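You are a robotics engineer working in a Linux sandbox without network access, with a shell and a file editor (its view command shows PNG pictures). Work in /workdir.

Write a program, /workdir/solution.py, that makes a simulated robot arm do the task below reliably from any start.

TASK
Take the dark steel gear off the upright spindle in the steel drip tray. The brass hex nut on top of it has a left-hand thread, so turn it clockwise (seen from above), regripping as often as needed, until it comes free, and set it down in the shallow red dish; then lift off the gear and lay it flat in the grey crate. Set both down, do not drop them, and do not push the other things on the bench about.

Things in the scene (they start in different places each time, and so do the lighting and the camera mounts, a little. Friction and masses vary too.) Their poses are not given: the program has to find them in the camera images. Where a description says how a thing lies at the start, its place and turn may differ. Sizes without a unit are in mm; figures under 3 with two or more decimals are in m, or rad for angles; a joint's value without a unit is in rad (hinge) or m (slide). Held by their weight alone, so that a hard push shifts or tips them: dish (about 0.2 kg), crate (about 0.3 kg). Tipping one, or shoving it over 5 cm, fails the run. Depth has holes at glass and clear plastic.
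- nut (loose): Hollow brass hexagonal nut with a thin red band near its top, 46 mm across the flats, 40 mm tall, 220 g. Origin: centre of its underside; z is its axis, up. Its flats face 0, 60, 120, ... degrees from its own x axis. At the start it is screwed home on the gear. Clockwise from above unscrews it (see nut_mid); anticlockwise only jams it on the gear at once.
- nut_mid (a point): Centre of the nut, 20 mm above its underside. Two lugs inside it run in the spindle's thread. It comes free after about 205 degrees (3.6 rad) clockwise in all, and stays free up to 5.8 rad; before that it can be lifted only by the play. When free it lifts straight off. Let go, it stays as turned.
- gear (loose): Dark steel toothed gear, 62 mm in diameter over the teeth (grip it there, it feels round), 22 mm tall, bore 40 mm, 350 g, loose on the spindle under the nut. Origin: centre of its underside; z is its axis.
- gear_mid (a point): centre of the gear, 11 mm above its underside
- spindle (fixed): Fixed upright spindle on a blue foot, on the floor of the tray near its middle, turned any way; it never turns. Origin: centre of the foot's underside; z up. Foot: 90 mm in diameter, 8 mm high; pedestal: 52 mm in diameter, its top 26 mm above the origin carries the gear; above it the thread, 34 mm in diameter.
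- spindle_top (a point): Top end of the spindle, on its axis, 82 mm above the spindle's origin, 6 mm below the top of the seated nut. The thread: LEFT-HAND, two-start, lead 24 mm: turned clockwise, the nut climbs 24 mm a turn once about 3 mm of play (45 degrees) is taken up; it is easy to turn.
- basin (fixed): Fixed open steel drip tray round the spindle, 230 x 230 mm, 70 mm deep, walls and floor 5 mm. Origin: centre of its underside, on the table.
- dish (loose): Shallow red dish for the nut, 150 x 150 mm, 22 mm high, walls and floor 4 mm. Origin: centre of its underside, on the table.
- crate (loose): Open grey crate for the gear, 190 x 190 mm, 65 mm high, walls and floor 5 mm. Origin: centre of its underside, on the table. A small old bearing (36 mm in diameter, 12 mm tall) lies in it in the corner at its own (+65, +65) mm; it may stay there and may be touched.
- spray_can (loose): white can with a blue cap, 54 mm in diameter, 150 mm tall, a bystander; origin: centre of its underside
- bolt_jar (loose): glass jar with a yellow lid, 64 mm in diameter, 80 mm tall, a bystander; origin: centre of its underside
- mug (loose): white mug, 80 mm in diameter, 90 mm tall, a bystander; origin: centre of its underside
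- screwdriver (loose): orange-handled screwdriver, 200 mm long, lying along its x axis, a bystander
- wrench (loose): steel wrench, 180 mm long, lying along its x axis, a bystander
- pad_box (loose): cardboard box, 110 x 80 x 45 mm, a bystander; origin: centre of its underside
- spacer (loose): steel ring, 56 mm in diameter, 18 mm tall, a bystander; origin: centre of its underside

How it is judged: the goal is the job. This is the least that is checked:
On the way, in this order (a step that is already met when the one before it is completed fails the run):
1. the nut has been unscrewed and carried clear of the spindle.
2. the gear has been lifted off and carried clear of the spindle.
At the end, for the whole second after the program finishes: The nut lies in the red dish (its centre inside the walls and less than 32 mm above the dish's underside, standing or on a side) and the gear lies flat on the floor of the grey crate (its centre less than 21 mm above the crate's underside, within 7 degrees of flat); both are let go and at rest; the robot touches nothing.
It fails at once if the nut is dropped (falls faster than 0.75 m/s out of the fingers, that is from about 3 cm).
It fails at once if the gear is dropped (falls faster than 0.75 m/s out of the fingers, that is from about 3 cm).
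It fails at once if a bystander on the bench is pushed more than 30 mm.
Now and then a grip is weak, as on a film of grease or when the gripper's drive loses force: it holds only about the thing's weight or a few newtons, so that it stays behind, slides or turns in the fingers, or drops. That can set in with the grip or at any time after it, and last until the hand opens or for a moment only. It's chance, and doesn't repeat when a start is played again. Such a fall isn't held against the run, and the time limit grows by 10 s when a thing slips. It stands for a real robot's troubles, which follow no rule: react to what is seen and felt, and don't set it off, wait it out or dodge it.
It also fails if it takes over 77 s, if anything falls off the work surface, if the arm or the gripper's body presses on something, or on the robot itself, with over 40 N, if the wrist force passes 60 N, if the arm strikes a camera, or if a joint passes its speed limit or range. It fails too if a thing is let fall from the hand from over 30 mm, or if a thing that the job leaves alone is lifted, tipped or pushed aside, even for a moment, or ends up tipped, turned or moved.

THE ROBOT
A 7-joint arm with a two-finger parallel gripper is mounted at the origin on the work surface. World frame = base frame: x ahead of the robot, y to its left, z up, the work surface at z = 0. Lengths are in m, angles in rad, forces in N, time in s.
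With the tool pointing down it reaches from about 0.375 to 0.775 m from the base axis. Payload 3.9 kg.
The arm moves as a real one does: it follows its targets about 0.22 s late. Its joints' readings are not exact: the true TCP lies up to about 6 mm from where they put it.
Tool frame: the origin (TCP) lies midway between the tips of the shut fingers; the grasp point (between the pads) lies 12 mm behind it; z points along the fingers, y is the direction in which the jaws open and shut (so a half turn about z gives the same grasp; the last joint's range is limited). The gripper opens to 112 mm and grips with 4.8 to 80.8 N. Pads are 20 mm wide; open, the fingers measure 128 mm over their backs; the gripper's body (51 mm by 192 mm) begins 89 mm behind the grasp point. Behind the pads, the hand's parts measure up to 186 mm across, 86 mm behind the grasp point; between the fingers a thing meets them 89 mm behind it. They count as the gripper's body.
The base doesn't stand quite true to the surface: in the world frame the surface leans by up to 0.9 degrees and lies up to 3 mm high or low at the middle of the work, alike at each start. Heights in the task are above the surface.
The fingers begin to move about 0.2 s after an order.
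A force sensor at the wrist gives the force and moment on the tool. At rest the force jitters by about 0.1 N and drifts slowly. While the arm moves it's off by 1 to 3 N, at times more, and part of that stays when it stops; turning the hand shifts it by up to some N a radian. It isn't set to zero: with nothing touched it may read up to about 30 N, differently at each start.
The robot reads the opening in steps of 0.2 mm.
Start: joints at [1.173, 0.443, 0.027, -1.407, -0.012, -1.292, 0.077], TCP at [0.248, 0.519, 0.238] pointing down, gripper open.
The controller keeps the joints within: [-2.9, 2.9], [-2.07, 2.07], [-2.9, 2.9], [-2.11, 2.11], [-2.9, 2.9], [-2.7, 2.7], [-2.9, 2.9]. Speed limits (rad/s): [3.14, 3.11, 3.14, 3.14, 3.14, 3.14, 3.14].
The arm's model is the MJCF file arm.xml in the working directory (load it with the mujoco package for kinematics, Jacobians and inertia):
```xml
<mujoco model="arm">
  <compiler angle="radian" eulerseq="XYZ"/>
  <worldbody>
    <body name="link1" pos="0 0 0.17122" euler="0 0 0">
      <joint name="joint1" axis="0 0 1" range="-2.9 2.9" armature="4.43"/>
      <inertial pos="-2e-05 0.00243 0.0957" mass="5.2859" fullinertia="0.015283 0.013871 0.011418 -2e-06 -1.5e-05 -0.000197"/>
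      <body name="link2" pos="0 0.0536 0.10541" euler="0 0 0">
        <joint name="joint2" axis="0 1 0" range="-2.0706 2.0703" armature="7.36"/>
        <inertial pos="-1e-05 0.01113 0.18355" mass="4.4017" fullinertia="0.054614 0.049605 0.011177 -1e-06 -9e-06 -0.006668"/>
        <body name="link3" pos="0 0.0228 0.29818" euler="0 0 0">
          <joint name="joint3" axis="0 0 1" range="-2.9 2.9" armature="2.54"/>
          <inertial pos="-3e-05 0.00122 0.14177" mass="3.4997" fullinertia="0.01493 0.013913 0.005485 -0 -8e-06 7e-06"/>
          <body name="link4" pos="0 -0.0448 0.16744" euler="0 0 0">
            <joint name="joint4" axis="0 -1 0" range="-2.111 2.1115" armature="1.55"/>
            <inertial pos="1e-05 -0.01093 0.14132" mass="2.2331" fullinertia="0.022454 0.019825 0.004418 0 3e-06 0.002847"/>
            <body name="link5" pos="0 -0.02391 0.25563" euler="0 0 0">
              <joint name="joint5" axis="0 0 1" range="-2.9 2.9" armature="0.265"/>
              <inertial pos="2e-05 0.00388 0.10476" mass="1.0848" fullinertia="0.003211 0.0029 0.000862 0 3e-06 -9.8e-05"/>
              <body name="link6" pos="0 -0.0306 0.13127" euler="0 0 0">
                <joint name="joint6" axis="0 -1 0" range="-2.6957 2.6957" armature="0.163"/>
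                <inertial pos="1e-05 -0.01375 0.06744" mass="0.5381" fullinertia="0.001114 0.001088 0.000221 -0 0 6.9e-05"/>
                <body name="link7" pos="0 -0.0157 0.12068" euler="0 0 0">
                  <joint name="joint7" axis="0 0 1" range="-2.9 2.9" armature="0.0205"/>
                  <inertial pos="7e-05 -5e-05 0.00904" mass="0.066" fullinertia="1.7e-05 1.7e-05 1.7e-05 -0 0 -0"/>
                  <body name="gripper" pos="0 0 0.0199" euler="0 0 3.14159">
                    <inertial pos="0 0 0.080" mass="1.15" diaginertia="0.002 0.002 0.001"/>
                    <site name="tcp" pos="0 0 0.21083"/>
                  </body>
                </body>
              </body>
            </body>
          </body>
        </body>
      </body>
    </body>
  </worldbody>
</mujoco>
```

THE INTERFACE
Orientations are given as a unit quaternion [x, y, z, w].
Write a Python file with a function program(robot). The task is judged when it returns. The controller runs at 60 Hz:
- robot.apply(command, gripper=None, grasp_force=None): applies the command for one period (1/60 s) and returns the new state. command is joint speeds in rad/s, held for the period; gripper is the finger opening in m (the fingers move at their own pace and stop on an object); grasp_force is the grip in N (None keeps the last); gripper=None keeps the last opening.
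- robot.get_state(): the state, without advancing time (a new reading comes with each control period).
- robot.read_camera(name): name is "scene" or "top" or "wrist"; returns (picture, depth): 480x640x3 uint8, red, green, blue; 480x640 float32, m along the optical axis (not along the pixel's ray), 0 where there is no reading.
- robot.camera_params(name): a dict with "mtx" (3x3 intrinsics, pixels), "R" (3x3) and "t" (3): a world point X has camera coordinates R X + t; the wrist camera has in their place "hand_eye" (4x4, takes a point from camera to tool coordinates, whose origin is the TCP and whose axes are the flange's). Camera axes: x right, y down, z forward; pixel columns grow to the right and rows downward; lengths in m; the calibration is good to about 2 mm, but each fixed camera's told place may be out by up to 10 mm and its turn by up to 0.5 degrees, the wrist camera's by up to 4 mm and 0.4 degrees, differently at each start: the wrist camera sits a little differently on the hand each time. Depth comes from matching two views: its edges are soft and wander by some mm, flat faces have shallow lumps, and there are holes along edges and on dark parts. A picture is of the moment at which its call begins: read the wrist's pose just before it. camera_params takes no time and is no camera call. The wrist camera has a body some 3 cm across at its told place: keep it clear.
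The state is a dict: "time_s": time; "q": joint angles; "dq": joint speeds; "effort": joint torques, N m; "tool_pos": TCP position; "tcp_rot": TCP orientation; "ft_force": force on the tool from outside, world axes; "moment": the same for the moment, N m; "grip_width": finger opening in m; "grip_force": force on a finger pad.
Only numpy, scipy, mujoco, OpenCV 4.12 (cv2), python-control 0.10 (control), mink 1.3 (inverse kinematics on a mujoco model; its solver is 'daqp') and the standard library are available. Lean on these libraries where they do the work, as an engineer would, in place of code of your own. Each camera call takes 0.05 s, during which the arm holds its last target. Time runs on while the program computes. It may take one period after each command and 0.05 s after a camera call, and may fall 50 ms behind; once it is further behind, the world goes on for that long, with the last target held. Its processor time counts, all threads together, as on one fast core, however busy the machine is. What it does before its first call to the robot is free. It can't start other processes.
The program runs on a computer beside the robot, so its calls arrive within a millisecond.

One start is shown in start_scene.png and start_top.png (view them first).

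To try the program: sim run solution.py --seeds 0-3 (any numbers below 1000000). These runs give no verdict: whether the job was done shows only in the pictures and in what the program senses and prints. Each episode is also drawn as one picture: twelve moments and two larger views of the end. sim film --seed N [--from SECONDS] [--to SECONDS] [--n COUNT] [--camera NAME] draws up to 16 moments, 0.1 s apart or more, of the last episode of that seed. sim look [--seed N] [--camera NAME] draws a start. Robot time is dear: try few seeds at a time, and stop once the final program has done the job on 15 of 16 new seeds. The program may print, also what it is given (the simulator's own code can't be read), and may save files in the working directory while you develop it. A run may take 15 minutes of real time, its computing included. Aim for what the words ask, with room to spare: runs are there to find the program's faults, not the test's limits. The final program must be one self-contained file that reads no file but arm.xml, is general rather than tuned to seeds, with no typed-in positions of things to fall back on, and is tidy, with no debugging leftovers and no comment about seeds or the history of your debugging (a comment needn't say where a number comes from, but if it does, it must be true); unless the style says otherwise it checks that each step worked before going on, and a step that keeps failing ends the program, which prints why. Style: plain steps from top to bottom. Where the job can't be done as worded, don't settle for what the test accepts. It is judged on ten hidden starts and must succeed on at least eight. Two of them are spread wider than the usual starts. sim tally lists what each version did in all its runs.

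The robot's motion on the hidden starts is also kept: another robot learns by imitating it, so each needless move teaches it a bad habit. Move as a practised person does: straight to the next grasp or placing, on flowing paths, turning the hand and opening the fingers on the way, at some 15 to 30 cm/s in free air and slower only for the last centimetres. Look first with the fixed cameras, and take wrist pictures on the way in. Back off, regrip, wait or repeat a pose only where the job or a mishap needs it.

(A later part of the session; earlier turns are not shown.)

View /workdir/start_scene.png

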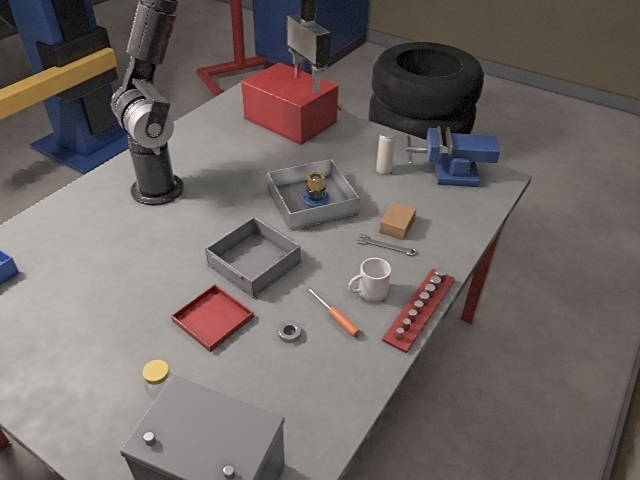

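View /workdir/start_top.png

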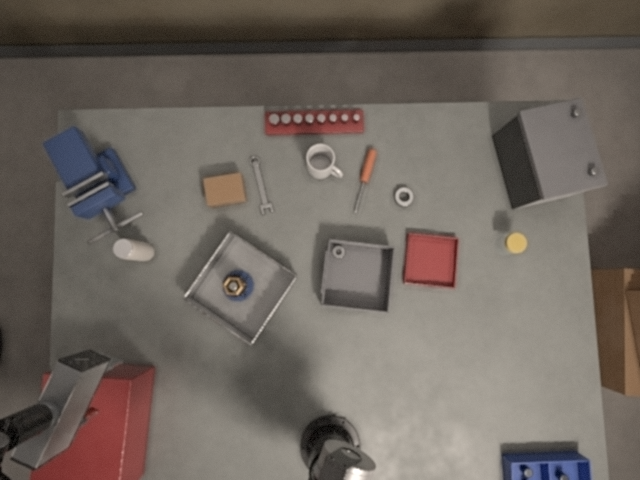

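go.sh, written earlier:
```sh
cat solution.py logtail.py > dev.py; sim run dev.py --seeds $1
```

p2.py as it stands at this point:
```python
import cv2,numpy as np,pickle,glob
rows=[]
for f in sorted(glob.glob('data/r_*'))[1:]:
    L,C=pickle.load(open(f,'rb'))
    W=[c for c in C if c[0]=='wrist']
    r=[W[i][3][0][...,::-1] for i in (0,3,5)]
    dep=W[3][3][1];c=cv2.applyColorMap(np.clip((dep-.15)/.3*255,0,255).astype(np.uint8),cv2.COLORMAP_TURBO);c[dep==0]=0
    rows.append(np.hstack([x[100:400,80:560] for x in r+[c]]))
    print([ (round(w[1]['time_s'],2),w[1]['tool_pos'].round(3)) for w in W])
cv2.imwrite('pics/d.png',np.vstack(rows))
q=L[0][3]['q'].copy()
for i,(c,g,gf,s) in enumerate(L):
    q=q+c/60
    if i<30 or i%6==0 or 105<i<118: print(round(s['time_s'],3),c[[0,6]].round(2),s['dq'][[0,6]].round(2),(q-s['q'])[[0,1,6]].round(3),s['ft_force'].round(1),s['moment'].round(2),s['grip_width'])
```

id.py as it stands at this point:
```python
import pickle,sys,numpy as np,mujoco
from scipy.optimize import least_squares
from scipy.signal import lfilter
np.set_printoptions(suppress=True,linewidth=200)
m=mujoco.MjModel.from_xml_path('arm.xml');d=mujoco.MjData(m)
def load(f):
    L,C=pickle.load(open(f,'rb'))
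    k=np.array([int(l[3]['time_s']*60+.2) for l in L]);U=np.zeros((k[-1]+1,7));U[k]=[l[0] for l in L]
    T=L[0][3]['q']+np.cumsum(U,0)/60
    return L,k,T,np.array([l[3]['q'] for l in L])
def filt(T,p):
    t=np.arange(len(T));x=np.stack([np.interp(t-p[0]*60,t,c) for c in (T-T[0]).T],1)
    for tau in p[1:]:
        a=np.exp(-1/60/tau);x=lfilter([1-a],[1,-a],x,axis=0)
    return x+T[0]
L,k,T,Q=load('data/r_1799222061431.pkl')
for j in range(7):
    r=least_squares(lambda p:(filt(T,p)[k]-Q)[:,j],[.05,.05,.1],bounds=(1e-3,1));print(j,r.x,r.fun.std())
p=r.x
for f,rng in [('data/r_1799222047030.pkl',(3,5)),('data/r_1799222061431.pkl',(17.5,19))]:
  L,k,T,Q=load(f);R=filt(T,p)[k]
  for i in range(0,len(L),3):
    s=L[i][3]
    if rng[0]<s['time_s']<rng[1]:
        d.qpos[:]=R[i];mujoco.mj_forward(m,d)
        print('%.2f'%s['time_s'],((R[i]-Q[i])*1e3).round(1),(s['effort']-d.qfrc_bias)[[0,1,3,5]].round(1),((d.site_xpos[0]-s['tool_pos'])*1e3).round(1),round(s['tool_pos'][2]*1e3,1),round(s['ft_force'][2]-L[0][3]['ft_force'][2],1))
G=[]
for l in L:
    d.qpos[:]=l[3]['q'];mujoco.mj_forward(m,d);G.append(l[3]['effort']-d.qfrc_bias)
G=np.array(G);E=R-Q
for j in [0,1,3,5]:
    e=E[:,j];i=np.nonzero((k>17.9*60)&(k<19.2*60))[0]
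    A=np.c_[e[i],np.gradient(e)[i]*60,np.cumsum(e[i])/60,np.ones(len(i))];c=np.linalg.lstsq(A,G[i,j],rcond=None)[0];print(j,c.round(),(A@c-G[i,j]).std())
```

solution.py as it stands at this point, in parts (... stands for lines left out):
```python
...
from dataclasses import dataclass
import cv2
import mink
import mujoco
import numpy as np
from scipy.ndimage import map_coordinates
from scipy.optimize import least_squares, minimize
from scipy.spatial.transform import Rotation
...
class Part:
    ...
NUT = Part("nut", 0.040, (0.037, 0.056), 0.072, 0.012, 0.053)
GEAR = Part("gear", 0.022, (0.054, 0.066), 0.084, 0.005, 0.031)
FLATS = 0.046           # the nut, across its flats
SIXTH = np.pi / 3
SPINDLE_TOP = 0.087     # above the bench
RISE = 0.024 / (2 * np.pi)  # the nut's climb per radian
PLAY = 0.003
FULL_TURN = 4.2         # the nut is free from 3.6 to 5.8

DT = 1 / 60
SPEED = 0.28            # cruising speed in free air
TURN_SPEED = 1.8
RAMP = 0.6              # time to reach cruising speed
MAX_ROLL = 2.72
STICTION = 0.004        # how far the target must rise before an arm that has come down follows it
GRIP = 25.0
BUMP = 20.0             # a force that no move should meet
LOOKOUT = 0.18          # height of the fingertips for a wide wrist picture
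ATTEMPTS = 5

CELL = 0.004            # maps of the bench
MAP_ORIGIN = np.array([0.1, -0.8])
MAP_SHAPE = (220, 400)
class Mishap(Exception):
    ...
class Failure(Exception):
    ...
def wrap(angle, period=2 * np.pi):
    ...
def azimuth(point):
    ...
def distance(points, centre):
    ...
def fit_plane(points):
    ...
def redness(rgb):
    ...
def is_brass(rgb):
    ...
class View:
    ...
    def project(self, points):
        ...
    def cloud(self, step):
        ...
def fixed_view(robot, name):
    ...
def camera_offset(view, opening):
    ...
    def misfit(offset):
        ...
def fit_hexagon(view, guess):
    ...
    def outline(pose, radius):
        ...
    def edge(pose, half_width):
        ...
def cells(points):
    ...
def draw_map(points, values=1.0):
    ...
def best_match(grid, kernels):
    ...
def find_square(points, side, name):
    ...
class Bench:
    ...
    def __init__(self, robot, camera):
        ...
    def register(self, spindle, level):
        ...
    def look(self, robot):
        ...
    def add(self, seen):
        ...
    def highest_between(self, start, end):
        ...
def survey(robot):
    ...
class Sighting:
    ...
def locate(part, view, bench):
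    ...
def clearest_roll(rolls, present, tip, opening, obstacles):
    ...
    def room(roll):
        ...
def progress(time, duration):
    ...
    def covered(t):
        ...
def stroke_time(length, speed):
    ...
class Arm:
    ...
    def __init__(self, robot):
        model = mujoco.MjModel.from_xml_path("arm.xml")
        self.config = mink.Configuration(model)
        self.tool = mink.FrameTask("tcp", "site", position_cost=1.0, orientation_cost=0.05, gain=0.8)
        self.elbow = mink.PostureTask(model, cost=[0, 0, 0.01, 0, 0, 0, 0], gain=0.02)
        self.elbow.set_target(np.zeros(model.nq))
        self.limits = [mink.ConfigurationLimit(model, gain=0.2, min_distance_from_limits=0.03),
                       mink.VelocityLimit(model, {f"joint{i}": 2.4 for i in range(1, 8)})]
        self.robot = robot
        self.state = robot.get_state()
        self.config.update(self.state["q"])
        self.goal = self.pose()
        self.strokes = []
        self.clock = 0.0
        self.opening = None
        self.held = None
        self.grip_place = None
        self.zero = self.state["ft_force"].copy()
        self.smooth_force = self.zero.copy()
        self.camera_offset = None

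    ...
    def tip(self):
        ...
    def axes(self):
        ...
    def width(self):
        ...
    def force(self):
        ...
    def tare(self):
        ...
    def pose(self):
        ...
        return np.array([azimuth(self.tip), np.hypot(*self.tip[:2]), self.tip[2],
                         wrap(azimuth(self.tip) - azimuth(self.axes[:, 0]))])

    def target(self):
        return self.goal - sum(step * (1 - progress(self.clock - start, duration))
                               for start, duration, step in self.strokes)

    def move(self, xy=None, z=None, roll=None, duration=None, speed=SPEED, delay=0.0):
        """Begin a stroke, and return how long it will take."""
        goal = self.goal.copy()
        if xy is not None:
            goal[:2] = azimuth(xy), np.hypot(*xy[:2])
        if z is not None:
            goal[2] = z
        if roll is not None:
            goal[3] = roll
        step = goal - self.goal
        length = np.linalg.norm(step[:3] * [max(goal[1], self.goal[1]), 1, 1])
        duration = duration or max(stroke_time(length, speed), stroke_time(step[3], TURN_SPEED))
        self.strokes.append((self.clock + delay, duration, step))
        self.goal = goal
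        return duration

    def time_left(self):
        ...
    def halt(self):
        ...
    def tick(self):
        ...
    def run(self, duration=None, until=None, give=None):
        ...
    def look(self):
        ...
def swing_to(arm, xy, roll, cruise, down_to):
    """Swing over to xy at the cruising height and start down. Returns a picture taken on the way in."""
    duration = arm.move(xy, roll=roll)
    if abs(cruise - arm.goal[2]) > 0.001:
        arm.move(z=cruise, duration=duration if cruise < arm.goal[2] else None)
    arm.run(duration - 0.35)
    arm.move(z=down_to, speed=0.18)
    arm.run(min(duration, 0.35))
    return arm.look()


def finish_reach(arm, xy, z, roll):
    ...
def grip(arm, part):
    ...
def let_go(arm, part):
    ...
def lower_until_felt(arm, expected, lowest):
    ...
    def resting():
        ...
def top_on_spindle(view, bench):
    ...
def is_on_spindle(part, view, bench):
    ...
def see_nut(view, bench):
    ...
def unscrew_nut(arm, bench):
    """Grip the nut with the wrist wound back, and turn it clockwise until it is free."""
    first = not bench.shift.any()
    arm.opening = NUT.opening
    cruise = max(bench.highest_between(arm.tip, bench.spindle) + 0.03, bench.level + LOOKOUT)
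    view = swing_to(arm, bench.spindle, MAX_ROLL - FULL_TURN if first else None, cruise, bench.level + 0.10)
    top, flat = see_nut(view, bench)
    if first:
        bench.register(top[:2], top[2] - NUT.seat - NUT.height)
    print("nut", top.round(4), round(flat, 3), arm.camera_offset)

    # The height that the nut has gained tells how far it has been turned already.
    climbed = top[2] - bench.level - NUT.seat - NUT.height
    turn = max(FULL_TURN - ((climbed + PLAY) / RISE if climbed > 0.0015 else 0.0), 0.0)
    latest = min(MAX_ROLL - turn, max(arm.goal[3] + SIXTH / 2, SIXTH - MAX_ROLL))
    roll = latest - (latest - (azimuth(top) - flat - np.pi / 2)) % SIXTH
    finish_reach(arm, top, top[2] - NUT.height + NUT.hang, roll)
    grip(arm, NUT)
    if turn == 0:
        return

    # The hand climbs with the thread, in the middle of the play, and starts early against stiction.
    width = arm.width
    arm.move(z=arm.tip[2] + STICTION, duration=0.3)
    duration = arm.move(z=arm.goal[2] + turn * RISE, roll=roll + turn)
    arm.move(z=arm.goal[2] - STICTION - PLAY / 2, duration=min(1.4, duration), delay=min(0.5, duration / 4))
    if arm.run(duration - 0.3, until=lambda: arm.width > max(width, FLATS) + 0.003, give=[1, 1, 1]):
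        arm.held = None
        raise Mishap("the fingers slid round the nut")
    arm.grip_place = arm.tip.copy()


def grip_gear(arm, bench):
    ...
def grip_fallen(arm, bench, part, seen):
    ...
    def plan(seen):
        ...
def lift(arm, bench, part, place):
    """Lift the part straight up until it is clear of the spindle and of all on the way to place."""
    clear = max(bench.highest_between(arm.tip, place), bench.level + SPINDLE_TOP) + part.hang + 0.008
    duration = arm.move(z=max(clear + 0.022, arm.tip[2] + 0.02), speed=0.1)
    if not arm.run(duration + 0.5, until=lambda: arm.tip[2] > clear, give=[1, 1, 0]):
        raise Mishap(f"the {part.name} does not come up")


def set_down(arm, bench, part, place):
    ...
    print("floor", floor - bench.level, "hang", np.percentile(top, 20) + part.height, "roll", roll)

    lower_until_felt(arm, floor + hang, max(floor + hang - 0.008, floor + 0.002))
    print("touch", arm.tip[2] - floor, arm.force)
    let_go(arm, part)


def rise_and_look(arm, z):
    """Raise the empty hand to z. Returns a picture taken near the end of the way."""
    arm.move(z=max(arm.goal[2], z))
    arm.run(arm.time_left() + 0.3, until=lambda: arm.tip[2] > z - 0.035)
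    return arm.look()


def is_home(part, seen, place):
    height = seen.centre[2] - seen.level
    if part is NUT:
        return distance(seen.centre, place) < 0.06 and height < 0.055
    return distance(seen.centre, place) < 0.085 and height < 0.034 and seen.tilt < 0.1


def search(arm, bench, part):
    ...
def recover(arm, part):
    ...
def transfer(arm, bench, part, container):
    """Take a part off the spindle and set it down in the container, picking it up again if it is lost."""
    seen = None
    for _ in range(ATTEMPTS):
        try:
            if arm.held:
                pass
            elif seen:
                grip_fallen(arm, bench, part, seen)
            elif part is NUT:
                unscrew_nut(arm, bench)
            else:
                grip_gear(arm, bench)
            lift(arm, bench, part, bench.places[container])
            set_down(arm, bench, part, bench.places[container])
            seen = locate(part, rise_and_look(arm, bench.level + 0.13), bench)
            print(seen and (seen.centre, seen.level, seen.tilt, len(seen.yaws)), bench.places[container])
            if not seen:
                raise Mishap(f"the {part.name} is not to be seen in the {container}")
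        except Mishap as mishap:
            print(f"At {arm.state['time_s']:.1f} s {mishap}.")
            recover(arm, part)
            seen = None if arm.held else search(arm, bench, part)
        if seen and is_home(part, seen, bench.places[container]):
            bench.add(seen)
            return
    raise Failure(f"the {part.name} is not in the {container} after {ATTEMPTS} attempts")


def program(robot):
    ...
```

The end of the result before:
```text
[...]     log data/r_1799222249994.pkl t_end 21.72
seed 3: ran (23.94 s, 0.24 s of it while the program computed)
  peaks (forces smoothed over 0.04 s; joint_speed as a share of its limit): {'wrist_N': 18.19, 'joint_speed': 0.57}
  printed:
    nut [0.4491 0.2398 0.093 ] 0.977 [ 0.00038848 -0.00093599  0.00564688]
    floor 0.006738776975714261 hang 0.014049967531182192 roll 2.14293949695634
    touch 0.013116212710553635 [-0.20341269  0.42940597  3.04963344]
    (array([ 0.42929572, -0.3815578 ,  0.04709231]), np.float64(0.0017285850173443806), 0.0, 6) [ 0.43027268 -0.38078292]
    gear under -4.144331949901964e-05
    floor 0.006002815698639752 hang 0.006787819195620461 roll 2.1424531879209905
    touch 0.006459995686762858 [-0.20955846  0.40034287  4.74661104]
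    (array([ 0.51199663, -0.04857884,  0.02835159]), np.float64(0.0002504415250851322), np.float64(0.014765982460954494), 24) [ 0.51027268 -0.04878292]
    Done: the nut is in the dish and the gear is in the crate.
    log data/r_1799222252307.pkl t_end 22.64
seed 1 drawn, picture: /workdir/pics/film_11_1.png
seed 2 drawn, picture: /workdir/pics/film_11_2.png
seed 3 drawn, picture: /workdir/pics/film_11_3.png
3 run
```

```bash
cd /workdir; cat > pl.py <<'E'
import pickle,sys,numpy as np,matplotlib;matplotlib.use('Agg');import matplotlib.pyplot as P
fs=sys.argv[1:];fig,ax=P.subplots(4,len(fs),figsize=(6.5*len(fs),11),squeeze=False,sharex='col')
for i,f in enumerate(fs):
    L,C=pickle.load(open(f,'rb'));g=lambda k:np.array([l[3][k] for l in L]);t=g('time_s');p=g('tool_pos')
    ax[0,i].plot(t,g('ft_force')-g('ft_force')[0]);ax[0,i].set_title(f)
    ax[1,i].plot(t,p[:,2],t,g('grip_width'),t,g('grip_force')/1000)
    ax[2,i].plot(t,np.linalg.norm(np.gradient(p,t,axis=0),axis=1))
    ax[3,i].plot(t,[l[0] for l in L])
    for a in ax[:,i]:a.grid()
P.tight_layout();P.savefig('pics/d.png',dpi=90)
E
python pl.py data/r_1799222249672.pkl data/r_1799222249994.pkl data/r_1799222252307.pkl
```

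View /workdir/pics/d.png

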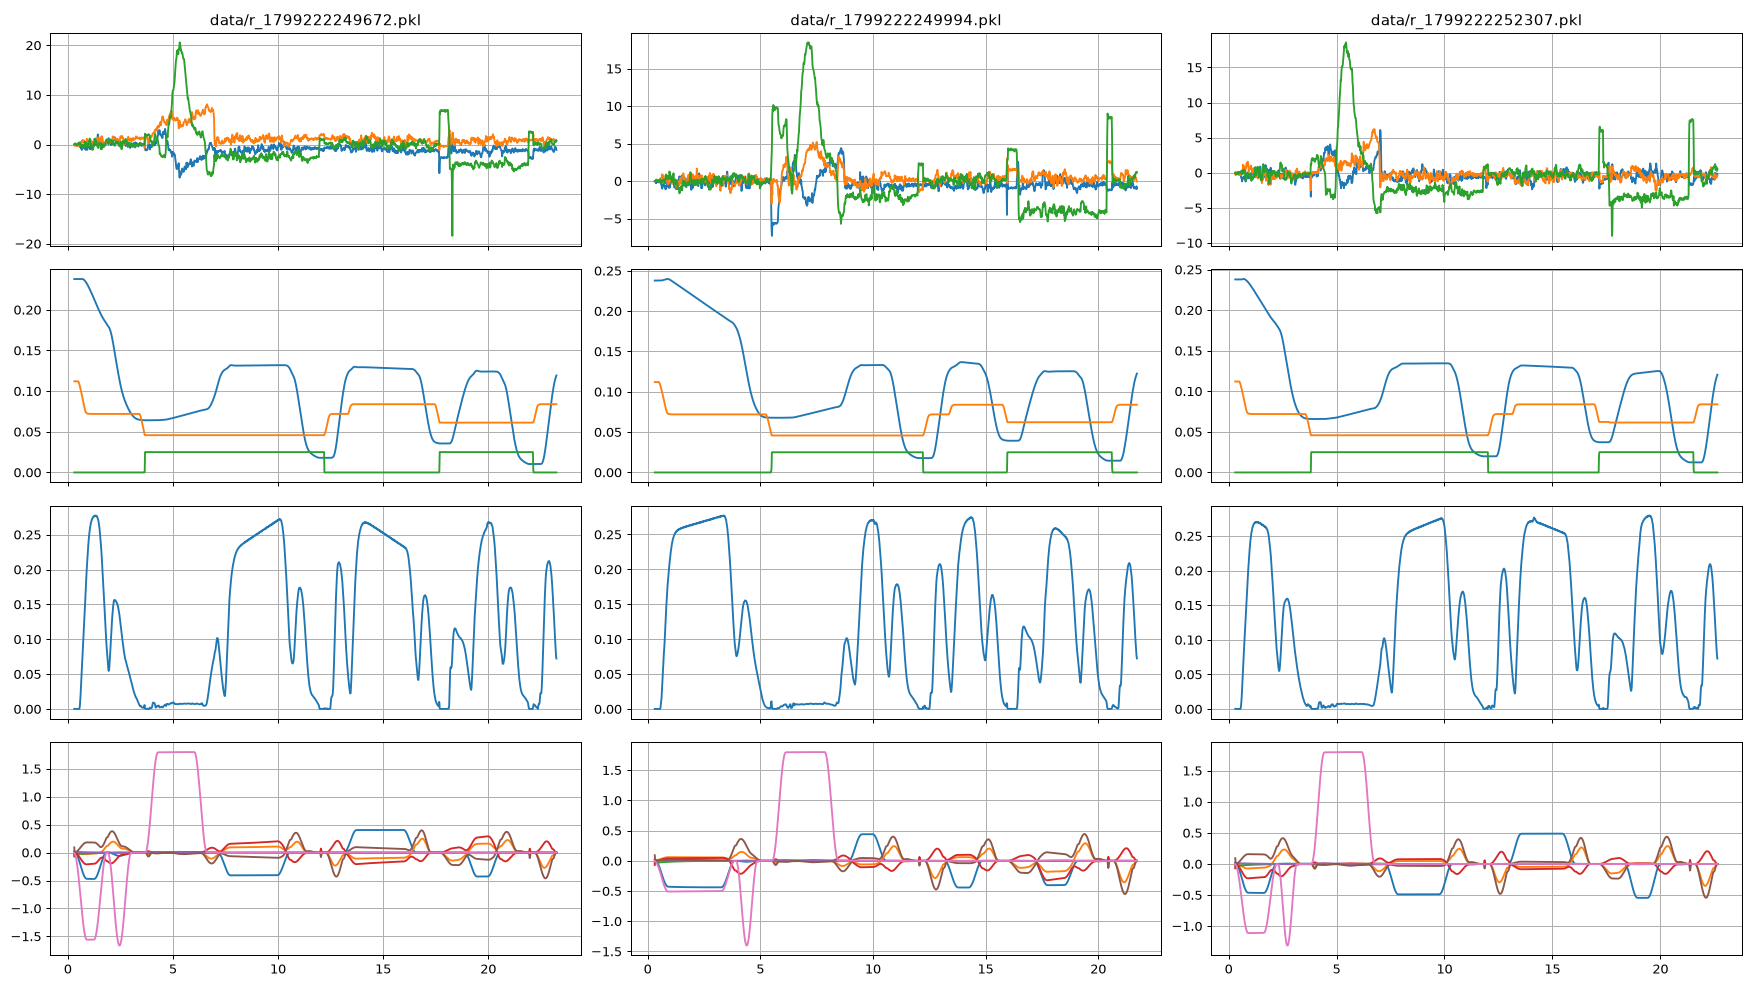

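```bash
cd /workdir; cat > id2.py <<'E'
exec(open('id.py').read().split("L,k,T,Q=load")[0])
p=[.052,.055,.128]
L,k,T,Q=load(sys.argv[1]);R=filt(T,p)[k];a,b=map(float,sys.argv[2:4]);z0=None
for i in range(0,len(L),int(sys.argv[4])):
    s=L[i][3]
    if a<s['time_s']<b:
        d.qpos[:]=R[i];mujoco.mj_forward(m,d)
        if z0 is None:z0=s['tool_pos'].copy();q0=s['q'][6]
        print('%.2f'%s['time_s'],((R[i]-Q[i])*1e3).round(1)[[0,1,3,5]],(s['effort']-d.qfrc_bias)[[0,1,3,5]].round(1),'ref',((d.site_xpos[0]-z0)*1e3).round(1),'act',((s['tool_pos']-z0)*1e3).round(1),'thread %.1f'%((s['q'][6]-q0)*3.82),(s['ft_force']-L[0][3]['ft_force']).round(1))
E
python id2.py data/r_1799222252307.pkl 3.75 7.2 6; echo;python id2.py data/r_1799222249672.pkl 17.7 18.7 3
```

```text
3.76 [ 1.7  0.9 -0.8 -0.1] [ 3.  15.9 -5.7  1.3] ref [-1.1  0.6 -0.7] act [0. 0. 0.] thread 0.0 [-0.6 -0.1 -0.1]
3.86 [ 1.8  0.9 -0.8 -0. ] [ 4.9 16.8 -5.6  1.4] ref [-1.1  0.6 -0.8] act [-0.  -0.1 -0.1] thread -0.0 [-0.7 -0.   2. ]
3.96 [ 1.9  1.  -0.7 -0. ] [ 7.  16.3 -5.4  1.3] ref [-1.1  0.6 -0.8] act [-0.  -0.1 -0.1] thread -0.0 [-0.1  0.   1.7]
4.06 [ 2.1  0.  -0.2 -1.6] [ 9.2  8.9 -3.6  0.3] ref [-1.1  0.6 -0.2] act [-0.  -0.1 -0.1] thread 0.0 [-0.  -0.1  2. ]
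4.16 [ 2.2 -2.3  1.2 -5.2] [11.9 -2.6 -0.2 -1.6] ref [-1.1  0.6  1.4] act [-0.1 -0.2 -0.1] thread 0.1 [0.4 0.2 1.6]
4.26 [ 1.7 -4.4  2.4 -6. ] [ 9.3 -7.9  1.6 -1.8] ref [-1.1  0.6  2.8] act [-0.9 -0.4 -0.1] thread 0.2 [0.3 0.8 1.9]
4.36 [ 1.5 -5.8  3.3 -7.2] [  9.4 -11.3   3.   -2.4] ref [-1.1  0.6  3.8] act [-1.3 -0.5 -0. ] thread 0.5 [1.8 0.6 0.9]
4.46 [ 1.5 -6.9  4.1 -8.2] [ 10.  -14.2   4.3  -2.8] ref [-1.1  0.6  4.6] act [-1.6 -0.8 -0. ] thread 1.0 [ 2.9  1.1 -0. ]
4.56 [ 1.6 -7.8  4.2 -8.9] [ 10.  -16.8   3.8  -2.9] ref [-1.1  0.6  5.3] act [-1.6 -0.8  0.2] thread 1.6 [ 3.4  1.9 -3. ]
4.66 [ 1.5 -8.6  4.3 -8.7] [  9.5 -19.    3.9  -2.9] ref [-1.1  0.6  5.9] act [-1.9 -0.8  0.4] thread 2.2 [ 3.2  2.5 -2.5]
4.76 [ 1.5 -9.   4.3 -8.9] [  9.7 -17.9   3.9  -2.8] ref [-1.1  0.6  6.5] act [-1.9 -0.8  0.7] thread 2.8 [ 2.9  2.3 -3.3]
4.86 [ 1.5 -8.6  4.5 -8.1] [  9.7 -16.4   4.4  -2.6] ref [-1.1  0.6  6.9] act [-2.1 -1.   1.2] thread 3.5 [ 3.   1.8 -3.4]
4.96 [ 1.5 -8.5  4.6 -7.8] [ 10.  -16.6   4.4  -2.4] ref [-1.1  0.6  7.1] act [-2.2 -1.2  1.5] thread 4.2 [ 2.3  1.  -2.2]
5.06 [ 1.4 -7.9  4.2 -5.8] [  9.1 -12.9   3.4  -1.5] ref [-1.   0.6  7.2] act [-2.5 -1.2  2. ] thread 4.9 [0.  0.9 6.3]
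5.16 [ 1.2 -7.   3.6 -5. ] [  8.7 -10.3   2.4  -1.3] ref [-1.   0.6  7.3] act [-2.4 -0.8  2.7] thread 5.6 [-1.   1.  11.2]
5.26 [ 1.  -6.2  3.  -4.4] [ 8.3 -8.2  1.6 -1.1] ref [-1.   0.6  7.4] act [-2.2 -0.5  3.3] thread 6.2 [-1.3  0.9 15.1]
5.36 [ 0.9 -5.7  2.5 -4.3] [ 8.3 -7.   0.8 -1.1] ref [-1.   0.6  7.6] act [-1.9 -0.3  4. ] thread 6.9 [-1.4  1.7 18.1]
5.46 [ 0.9 -5.4  2.2 -4.4] [ 8.4 -6.8  0.6 -1.3] ref [-1.   0.6  8. ] act [-1.6 -0.2  4.7] thread 7.6 [-1.5  1.5 17.9]
5.56 [ 0.9 -5.3  2.1 -4.7] [ 8.6 -7.1  0.6 -1.3] ref [-1.   0.6  8.7] act [-1.4 -0.3  5.4] thread 8.3 [-0.4  1.1 16.8]
5.66 [ 1.  -5.5  2.3 -5.2] [ 8.8 -8.4  1.  -1.5] ref [-1.   0.6  9.5] act [-1.3 -0.3  6.1] thread 9.0 [-0.7  1.1 14.8]
5.76 [ 0.9 -5.9  2.6 -5.5] [ 8.4 -9.6  1.6 -1.6] ref [-1.   0.6 10.5] act [-1.5 -0.3  6.8] thread 9.7 [-0.4  2.  12.3]
5.86 [ 1.  -6.4  3.  -6.3] [  8.9 -11.7   2.2  -1.9] ref [-1.   0.6 11.6] act [-1.5 -0.3  7.5] thread 10.4 [0.5 1.4 8. ]
5.96 [ 1.2 -6.8  3.3 -6.8] [  9.2 -12.6   2.7  -2.1] ref [-1.   0.6 12.7] act [-1.7 -0.2  8.2] thread 11.1 [1.3 1.5 5.5]
6.06 [ 1.3 -7.2  3.6 -7.2] [  9.4 -13.8   3.   -2.3] ref [-1.   0.6 13.7] act [-1.8 -0.3  9. ] thread 11.7 [1.  0.6 4. ]
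6.16 [ 1.4 -7.5  3.8 -7.3] [  9.6 -14.2   3.2  -2.3] ref [-1.   0.6 14.6] act [-1.9 -0.2  9.7] thread 12.4 [1.  1.2 2.7]
6.26 [ 1.4 -7.6  3.9 -7.3] [  9.8 -14.6   3.3  -2.4] ref [-1.   0.6 15.4] act [-2.  -0.2 10.4] thread 13.1 [0.5 4.4 1.9]
6.36 [ 1.5 -7.7  3.9 -7.6] [  9.9 -14.7   3.3  -2.4] ref [-1.   0.6 16.2] act [-2. -0. 11.] thread 13.8 [0.8 3.9 1.4]
6.46 [ 1.5 -7.8  3.9 -7.8] [  9.9 -14.7   3.3  -2.6] ref [-1.   0.6 16.9] act [-2.1  0.1 11.7] thread 14.4 [1.  3.5 1. ]
6.56 [ 1.5 -7.8  3.9 -8.1] [  9.7 -15.    3.2  -2.6] ref [-1.   0.6 17.4] act [-2.   0.2 12.2] thread 15.0 [0.5 4.4 0.8]
6.66 [ 1.3 -7.9  4.  -8.3] [  9.1 -15.9   3.6  -2.7] ref [-1.   0.6 18. ] act [-2.   0.3 12.7] thread 15.4 [ 0.3  5.8 -1.1]
6.76 [ 1.1 -8.5  4.3 -9.4] [  8.5 -19.2   4.2  -3.3] ref [-1.   0.7 19. ] act [-2.   0.3 13.3] thread 15.7 [ 1.8  6.2 -4.5]
6.86 [  0.9  -9.2   4.4 -10.1] [  7.8 -20.8   4.3  -3.5] ref [-1.   0.8 21.2] act [-1.9  0.4 15.2] thread 15.9 [ 2.5  5.1 -5.6]
6.96 [  0.6  -9.5   4.5 -10.2] [  7.2 -21.1   4.4  -3.5] ref [-1.   0.9 25.3] act [-1.9  0.4 19.1] thread 16.0 [ 3.   4.2 -4.9]
7.06 [ 0.4 -9.2  4.5 -8.2] [  6.7 -22.1   5.2  -3. ] ref [-1.   1.  31.2] act [-2.4 -0.  25.2] thread 16.0 [ 4.  -0.1 -3.8]
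7.16 [ 0.1 -6.7  4.3 -1.3] [  6.2 -20.5   7.8  -1.3] ref [-0.9  1.1 38.4] act [-3.9 -0.9 33.7] thread 16.0 [-0.8 -1.  -3.1]

17.71 [-0.1  1.2 -0.5  0.2] [ 9.3 17.6 -5.4  1.6] ref [-0.2 -0.8 -0.7] act [0. 0. 0.] thread 0.0 [-2.8 -0.3  6.2]
17.76 [-0.1  1.4 -0.6  0.5] [ 9.5 18.1 -5.4  1.6] ref [-0.2 -0.8 -0.9] act [ 0. -0. -0.] thread 0.0 [-2.6 -0.3  6.7]
17.81 [-0.1  1.5 -0.7  0.7] [ 9.6 18.  -5.4  1.6] ref [-0.2 -0.8 -1. ] act [ 0.  0. -0.] thread 0.0 [-2.6 -0.4  6.9]
17.86 [-0.1  1.6 -0.7  0.8] [ 9.6 17.6 -5.4  1.7] ref [-0.2 -0.8 -1. ] act [ 0. -0. -0.] thread 0.0 [-2.6 -0.2  6.8]
17.91 [-0.   1.5 -0.6  0.6] [ 9.6 16.1 -5.1  1.6] ref [-0.2 -0.8 -0.9] act [ 0. -0. -0.] thread -0.0 [-2.5 -0.3  6.9]
17.96 [-0.   1.1 -0.5  0.1] [ 9.7 13.1 -4.7  1.2] ref [-0.2 -0.8 -0.7] act [ 0. -0. -0.] thread -0.0 [-2.7 -0.2  6.5]
18.01 [-0.   0.4 -0.2 -1. ] [ 9.7  8.2 -3.9  0.6] ref [-0.2 -0.8 -0.2] act [ 0.  0. -0.] thread 0.0 [-2.6 -0.2  6.8]
18.06 [ 0.  -0.9  0.4 -2.8] [ 9.7  0.7 -2.6 -0.4] ref [-0.2 -0.8  0.6] act [ 0. -0. -0.] thread 0.0 [-2.5 -0.3  6.9]
18.11 [ 0.  -2.9  1.1 -5.4] [ 9.8 -9.4 -0.6 -1.5] ref [-0.2 -0.8  1.9] act [-0. -0.  0.] thread 0.0 [-0.3  1.2  4.7]
18.16 [ 0.  -5.5  2.2 -8.6] [  9.8 -21.    2.3  -3. ] ref [-0.2 -0.8  3.7] act [-0.2 -0.1  0. ] thread 0.0 [ 2.1  2.9 -0.8]
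18.21 [ 0.1 -7.7  4.  -6.2] [  9.9 -28.1   6.7  -1.5] ref [-0.2 -0.8  6. ] act [-2.  -1.7  0.7] thread 0.0 [-0.9  0.7 -4.7]
18.26 [ 0.1 -8.4  5.6 -3.4] [  9.9 -28.3   9.8  -1.2] ref [-0.2 -0.8  8.8] act [-3.6 -3.   2.7] thread 0.0 [-1.7  0.1 -5.2]
18.31 [ 0.  -8.   5.5 -3.4] [ 10.  -29.4   9.8  -2.1] ref [-0.2 -0.8 12.2] act [-3.5 -2.9  6.3] thread 0.0 [-1.1  2.4 -7.5]
18.36 [ 0.1 -6.4  4.  -2.4] [ 10.  -24.5   7.8  -1.5] ref [-0.1 -0.7 15.9] act [-2.7 -2.3 11.3] thread 0.0 [-1.3  0.5 -4.4]
18.41 [ 0.1 -4.5  2.5 -1.5] [ 10.  -21.5   7.3  -1.5] ref [-0.1 -0.7 20.1] act [-1.9 -1.6 16.9] thread 0.0 [-0.3 -0.1 -4.2]
18.46 [ 0.1 -2.6  1.5 -1.1] [ 10.  -19.9   7.2  -1.6] ref [-0.1 -0.7 24.5] act [-1.1 -1.  22.6] thread 0.0 [-1.1  0.4 -4. ]
18.51 [ 0.1 -1.2  0.8 -0.7] [ 10.1 -19.4   7.2  -1.6] ref [-0.1 -0.7 29. ] act [-0.7 -0.6 28.1] thread 0.0 [-1.5  0.9 -4. ]
18.56 [ 0.1 -0.1  0.4 -0.3] [ 10.1 -19.4   7.4  -1.5] ref [-0.1 -0.7 33.8] act [-0.4 -0.3 33.5] thread 0.0 [-1.6  0.4 -4.1]
18.61 [ 0.1  0.5  0.1 -0. ] [ 10.2 -19.4   7.6  -1.5] ref [-0.1 -0.7 38.6] act [-0.2 -0.2 38.8] thread 0.0 [-1.1  0.9 -4.1]
18.66 [ 0.1  1.  -0.1  0.2] [ 10.3 -19.6   7.6  -1.5] ref [-0.1 -0.7 43.4] act [-0.1 -0.1 43.9] thread 0.0 [-1.1  0.3 -4.3]
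```

```bash
cd /workdir; head -9 ed.py > edh.py; cat edh.py - > ed2.py <<'E'
rep("STICTION = 0.004        # how far the target must rise before an arm that has come down follows it\nGRIP = 25.0","STICTION = 0.0053       # how far joint friction keeps the hand below a slowly rising target\nGRIP = 22.0")
rep("""    # The hand climbs with the thread, in the middle of the play, and starts early against stiction.
""","""    # The hand climbs with the thread, keeping to the middle of the play.
""")
rep("arm.move(z=arm.tip[2] + STICTION, duration=0.3)","arm.move(z=arm.tip[2] + STICTION - PLAY / 2, duration=0.4)")
rep("    arm.move(z=arm.goal[2] - STICTION - PLAY / 2, duration=min(1.4, duration), delay=min(0.5, duration / 4))\n","")
rep(", delay=0.0","");rep("self.clock + delay","self.clock")
rep("""    arm.run(duration - 0.35)
    arm.move(z=down_to, speed=0.18)
    arm.run(min(duration, 0.35))
""","""    arm.run(duration - RAMP)
    arm.move(z=down_to, speed=0.16)
    arm.run(min(duration, RAMP))
""")
rep("""    duration = arm.move(z=max(clear + 0.022, arm.tip[2] + 0.02), speed=0.1)
    if not arm.run(duration + 0.5, until=lambda: arm.tip[2] > clear, give=[1, 1, 0]):
""","""    duration = arm.move(z=max(clear + 0.025, arm.tip[2]), speed=0.12)
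    if not arm.run(duration + 0.5, until=lambda: arm.target()[2] > clear and arm.tip[2] > clear - 0.025, give=[1, 1, 0]):
""")
between("def rise_and_look(","def is_home(",'''def rise_and_check(arm, bench, part):
    """Raise the empty hand, and find the part in a picture taken on the way up."""
    arm.run(arm.move(z=bench.level + SPINDLE_TOP + 0.045, speed=0.2) + 0.3, until=lambda: arm.tip[2] > bench.level + 0.065)
    return locate(part, arm.look(), bench)


''')
rep("locate(part, rise_and_look(arm, bench.level + 0.13), bench)","rise_and_check(arm, bench, part)")
rep("if abs(cruise - arm.goal[2]) > 0.001:","if abs(cruise - arm.goal[2]) > 0.008:")
open('solution.py','w').write(s)
E
python ed2.py && sh go.sh 10-17
```

```text
seed 10: ran (24.33 s, 0.3 s of it while the program computed)
  peaks (forces smoothed over 0.04 s; joint_speed as a share of its limit): {'wrist_N': 16.16, 'joint_speed': 0.57}
  printed:
    nut [ 0.5867 -0.3083  0.0939] 0.712 [0.00239316 0.00163625 0.00386279]
    floor 0.0008845063112073448 hang 0.01477928714736276 roll 2.4805609509768187
    touch 0.014080330312466062 [-0.03215936 -0.06616676  4.50175437]
    (array([0.51707953, 0.19695216, 0.04227061]), np.float64(-0.0030876245504934396), 0.0, 6) [0.51676662 0.19696332]
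    gear under -0.0005540329720647719
    floor 0.002709484460273026 hang 0.0022611086669207525 roll 2.480478926920071
    touch 0.009015958324623265 [-0.81986334  0.22002335  4.12396458]
    (array([ 0.50492346, -0.02819018,  0.02602986]), np.float64(-0.0020994405948955297), np.float64(0.010778370746920937), 24) [ 0.50476662 -0.02703668]
    Done: the nut is in the dish and the gear is in the crate.
    log data/r_1799222332733.pkl t_end 22.98
seed 11: ran (22.74 s, 0.24 s of it while the program computed)
  peaks (forces smoothed over 0.04 s; joint_speed as a share of its limit): {'wrist_N': 13.11, 'joint_speed': 0.57}
  printed:
    nut [ 0.4228 -0.1241  0.0909] 0.352 [ 0.00306891 -0.00233955  0.00485299]
    floor 0.00667473736912777 hang 0.012789270711733653 roll 1.992014030360751
    touch 0.011963435501281254 [-0.70411706  0.39569563  4.01910811]
    (array([ 0.41990134, -0.3970665 ,  0.04495536]), np.float64(0.00023621401226947558), 0.0, 6) [ 0.42116328 -0.39629283]
    gear under 0.0011295971685919073
    floor 0.004861361309983825 hang 0.005375918942604356 roll 1.9914037940553104
    touch 0.005557339244620551 [-0.863835   -0.63559563  5.13639976]
    (array([0.53742963, 0.30116591, 0.02487538]), np.float64(-0.0024990639604072773), np.float64(0.009858384861456662), 24) [0.52916328 0.29970717]
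    Done: the nut is in the dish and the gear is in the crate.
    log data/r_1799222333137.pkl t_end 21.44
seed 12: ran (31.49 s, 0.31 s of it while the program computed)
  peaks (forces smoothed over 0.04 s; joint_speed as a share of its limit): {'wrist_N': 25.24, 'joint_speed': 0.57}
  printed:
    nut [ 0.4668 -0.1855  0.0943] -0.017 [-0.0002095  -0.00054925  0.00716277]
    floor -1.945699316410754e-05 hang 0.015135149192731845 roll 2.2684937110988788
    touch 0.015075282563049113 [-0.90433956  0.50916891  3.29497543]
    (array([0.39089162, 0.37362505, 0.04214613]), np.float64(-0.003019964446467849), 0.0, 6) [0.39038389 0.3734206 ]
    gear under -0.0017780389415837858
    At 18.2 s the gear slipped out of the fingers.
    gear under -0.0021717460389809318
    At 22.0 s the gear slipped out of the fingers.
    gear under -0.002109692202239409
    floor 0.0018231585886077928 hang 0.013363835405238823 roll 2.268601378796804
    touch 0.023211901315976648 [-1.13555212 -0.70141104  3.0855392 ]
    (array([0.62965494, 0.11950243, 0.0257122 ]), np.float64(-0.002169032111391106), np.float64(0.010709156339691665), 24) [0.63038389 0.1214206 ]
    Done: the nut is in the dish and the gear is in the crate.
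    log data/r_1799222368473.pkl t_end 30.12
seed 13: ran (26.42 s, 0.31 s of it while the program computed)
  peaks (forces smoothed over 0.04 s; joint_speed as a share of its limit): {'wrist_N': 8.23, 'joint_speed': 0.57}
  printed:
    nut [ 0.5462 -0.3439  0.0905] 0.108 [-0.00074985 -0.00278782  0.00960061]
    floor 0.002659830688053866 hang 0.012703700778492234 roll 1.9590628790681253
    touch 0.011704935678503886 [-0.30005022  0.57487271  3.33255441]
    (array([0.39285822, 0.24858144, 0.04033519]), np.float64(-0.0042890653414775215), 0.0, 6) [0.39267932 0.24854434]
    gear under 0.00137555642648627
    floor 0.004661176860965177 hang 0.008226064591188135 roll 1.9586901853257173
    touch 0.007932302660824599 [-0.66713201 -0.1570145   4.13139852]
    (array([ 0.53725952, -0.006656  ,  0.0242771 ]), np.float64(-0.0030335789568133043), np.float64(0.0015030285584229008), 24) [ 0.53667932 -0.00745566]
    Done: the nut is in the dish and the gear is in the crate.
    log data/r_1799222335768.pkl t_end 25.07
seed 14: ran (27.43 s, 0.28 s of it while the program computed)
  peaks (forces smoothed over 0.04 s; joint_speed as a share of its limit): {'wrist_N': 26.9, 'joint_speed': 0.57}
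  printed:
    nut [0.5515 0.2057 0.0976] 0.629 None
    floor 0.007806712043205599 hang 0.013094247816738902 roll 2.3573928395715917
    touch 0.011763306152927887 [-0.52391974  1.06499021  4.71319226]
    (array([ 0.39680439, -0.35484049,  0.05220858]), np.float64(0.007484834411251695), 0.0, 6) [ 0.39646686 -0.35619359]
    gear under -0.005272858416509825
    At 17.3 s the gear slipped out of the fingers.
    gear under -0.004836156779260664
    floor 0.001399309342967725 hang 0.01205511922290194 roll 2.355267486929458
    touch 0.011467127094935858 [-0.93456437 -0.07030156  3.17157722]
    (array([ 0.66516745, -0.12866531,  0.02790482]), np.float64(0.00028987212092165815), np.float64(0.017824495963413817), 24) [ 0.66446686 -0.12819359]
    Done: the nut is in the dish and the gear is in the crate.
    log data/r_1799222371444.pkl t_end 26.08
seed 15: ran (35.89 s, 0.29 s of it while the program computed)
  peaks (forces smoothed over 0.04 s; joint_speed as a share of its limit): {'wrist_N': 31.01, 'joint_speed': 0.57}
  printed:
    nut [0.524  0.0405 0.0989] 0.619 None
    floor 0.005855776023299106 hang 0.012752180782150756 roll 2.0876310161283294
    touch 0.012351101792174891 [-0.79703963  0.60617228  3.77146095]
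    (array([ 0.52136145, -0.23097923,  0.05226929]), np.float64(0.0068781910235683474), 0.0, 6) [ 0.51911944 -0.22864469]
    gear under 9.228874968963269e-05
    At 15.4 s the hand met a force of [ -5. -11.  18.] N.
    gear under 0.0006602351705326526
    At 20.8 s the gear slipped out of the fingers.
    gear under 0.0005323042426231273
    At 24.8 s the gear slipped out of the fingers.
    gear under 0.0008445427819777848
    At 29.0 s the gear slipped out of the fingers.
    gear under 0.02663697984032347
    At 32.9 s the gear slipped out of the fingers.
    Stopped: the gear is not in the crate after 5 attempts.
    log data/r_1799222384459.pkl t_end 34.52
seed 16: ran (25.67 s, 0.3 s of it while the program computed)
  peaks (forces smoothed over 0.04 s; joint_speed as a share of its limit): {'wrist_N': 15.53, 'joint_speed': 0.57}
  printed:
    nut [ 0.5932 -0.3742  0.1004] 0.605 None
    floor 0.0014801464352439953 hang 0.013419241423181804 roll 2.509016568901216
    touch 0.01319650748062054 [-0.28390646  0.26822478  3.83380572]
    (array([0.56683068, 0.23437131, 0.04926303]), np.float64(0.0043192480170358705), 0.0, 6) [0.56798539 0.23583181]
    gear under -0.00019270451584921244
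    floor 0.003643135899018074 hang 0.008146803198049961 roll 2.508876164712894
    touch 0.008451844828485135 [-1.67610219  0.74141759  9.3695292 ]
    (array([ 0.44808614, -0.095145  ,  0.02507533]), np.float64(-0.0030500034693193567), np.float64(0.006070607539910023), 24) [ 0.44398539 -0.09616819]
    Done: the nut is in the dish and the gear is in the crate.
    log data/r_1799222362308.pkl t_end 24.3
seed 17: ran (21.02 s, 0.23 s of it while the program computed)
  peaks (forces smoothed over 0.04 s; joint_speed as a share of its limit): {'wrist_N': 11.98, 'joint_speed': 0.57}
  printed:
    nut [0.5687 0.0551 0.093 ] 0.516 [-0.00201586 -0.00033163  0.00744175]
    floor 0.005304455193497315 hang 0.014068344775197576 roll 2.2093064738677834
    touch 0.01314474483290276 [0.06094348 0.08021043 3.07358446]
    (array([ 0.56392352, -0.25290551,  0.04552402]), np.float64(0.0007577941564495538), 0.0, 6) [ 0.56382693 -0.25302712]
    gear under -7.330970336386772e-05
    floor 0.004317389858292775 hang 0.004826044900247236 roll 2.2087717696676705
    touch 0.009871732847382601 [-0.32016654 -1.39605368  4.1543054 ]
    (array([0.36855379, 0.30229971, 0.02647345]), np.float64(-0.0012601225289585322), np.float64(0.013371574094569847), 24) [0.36782693 0.30297288]
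    Done: the nut is in the dish and the gear is in the crate.
    log data/r_1799222382905.pkl t_end 19.72
seed 10 drawn, picture: /workdir/pics/film_19_10.png
seed 11 drawn, picture: /workdir/pics/film_19_11.png
seed 12 drawn, picture: /workdir/pics/film_19_12.png
seed 13 drawn, picture: /workdir/pics/film_19_13.png
seed 14 drawn, picture: /workdir/pics/film_19_14.png
seed 15 drawn, picture: /workdir/pics/film_19_15.png
seed 16 drawn, picture: /workdir/pics/film_19_16.png
seed 17 drawn, picture: /workdir/pics/film_19_17.png
8 run
```

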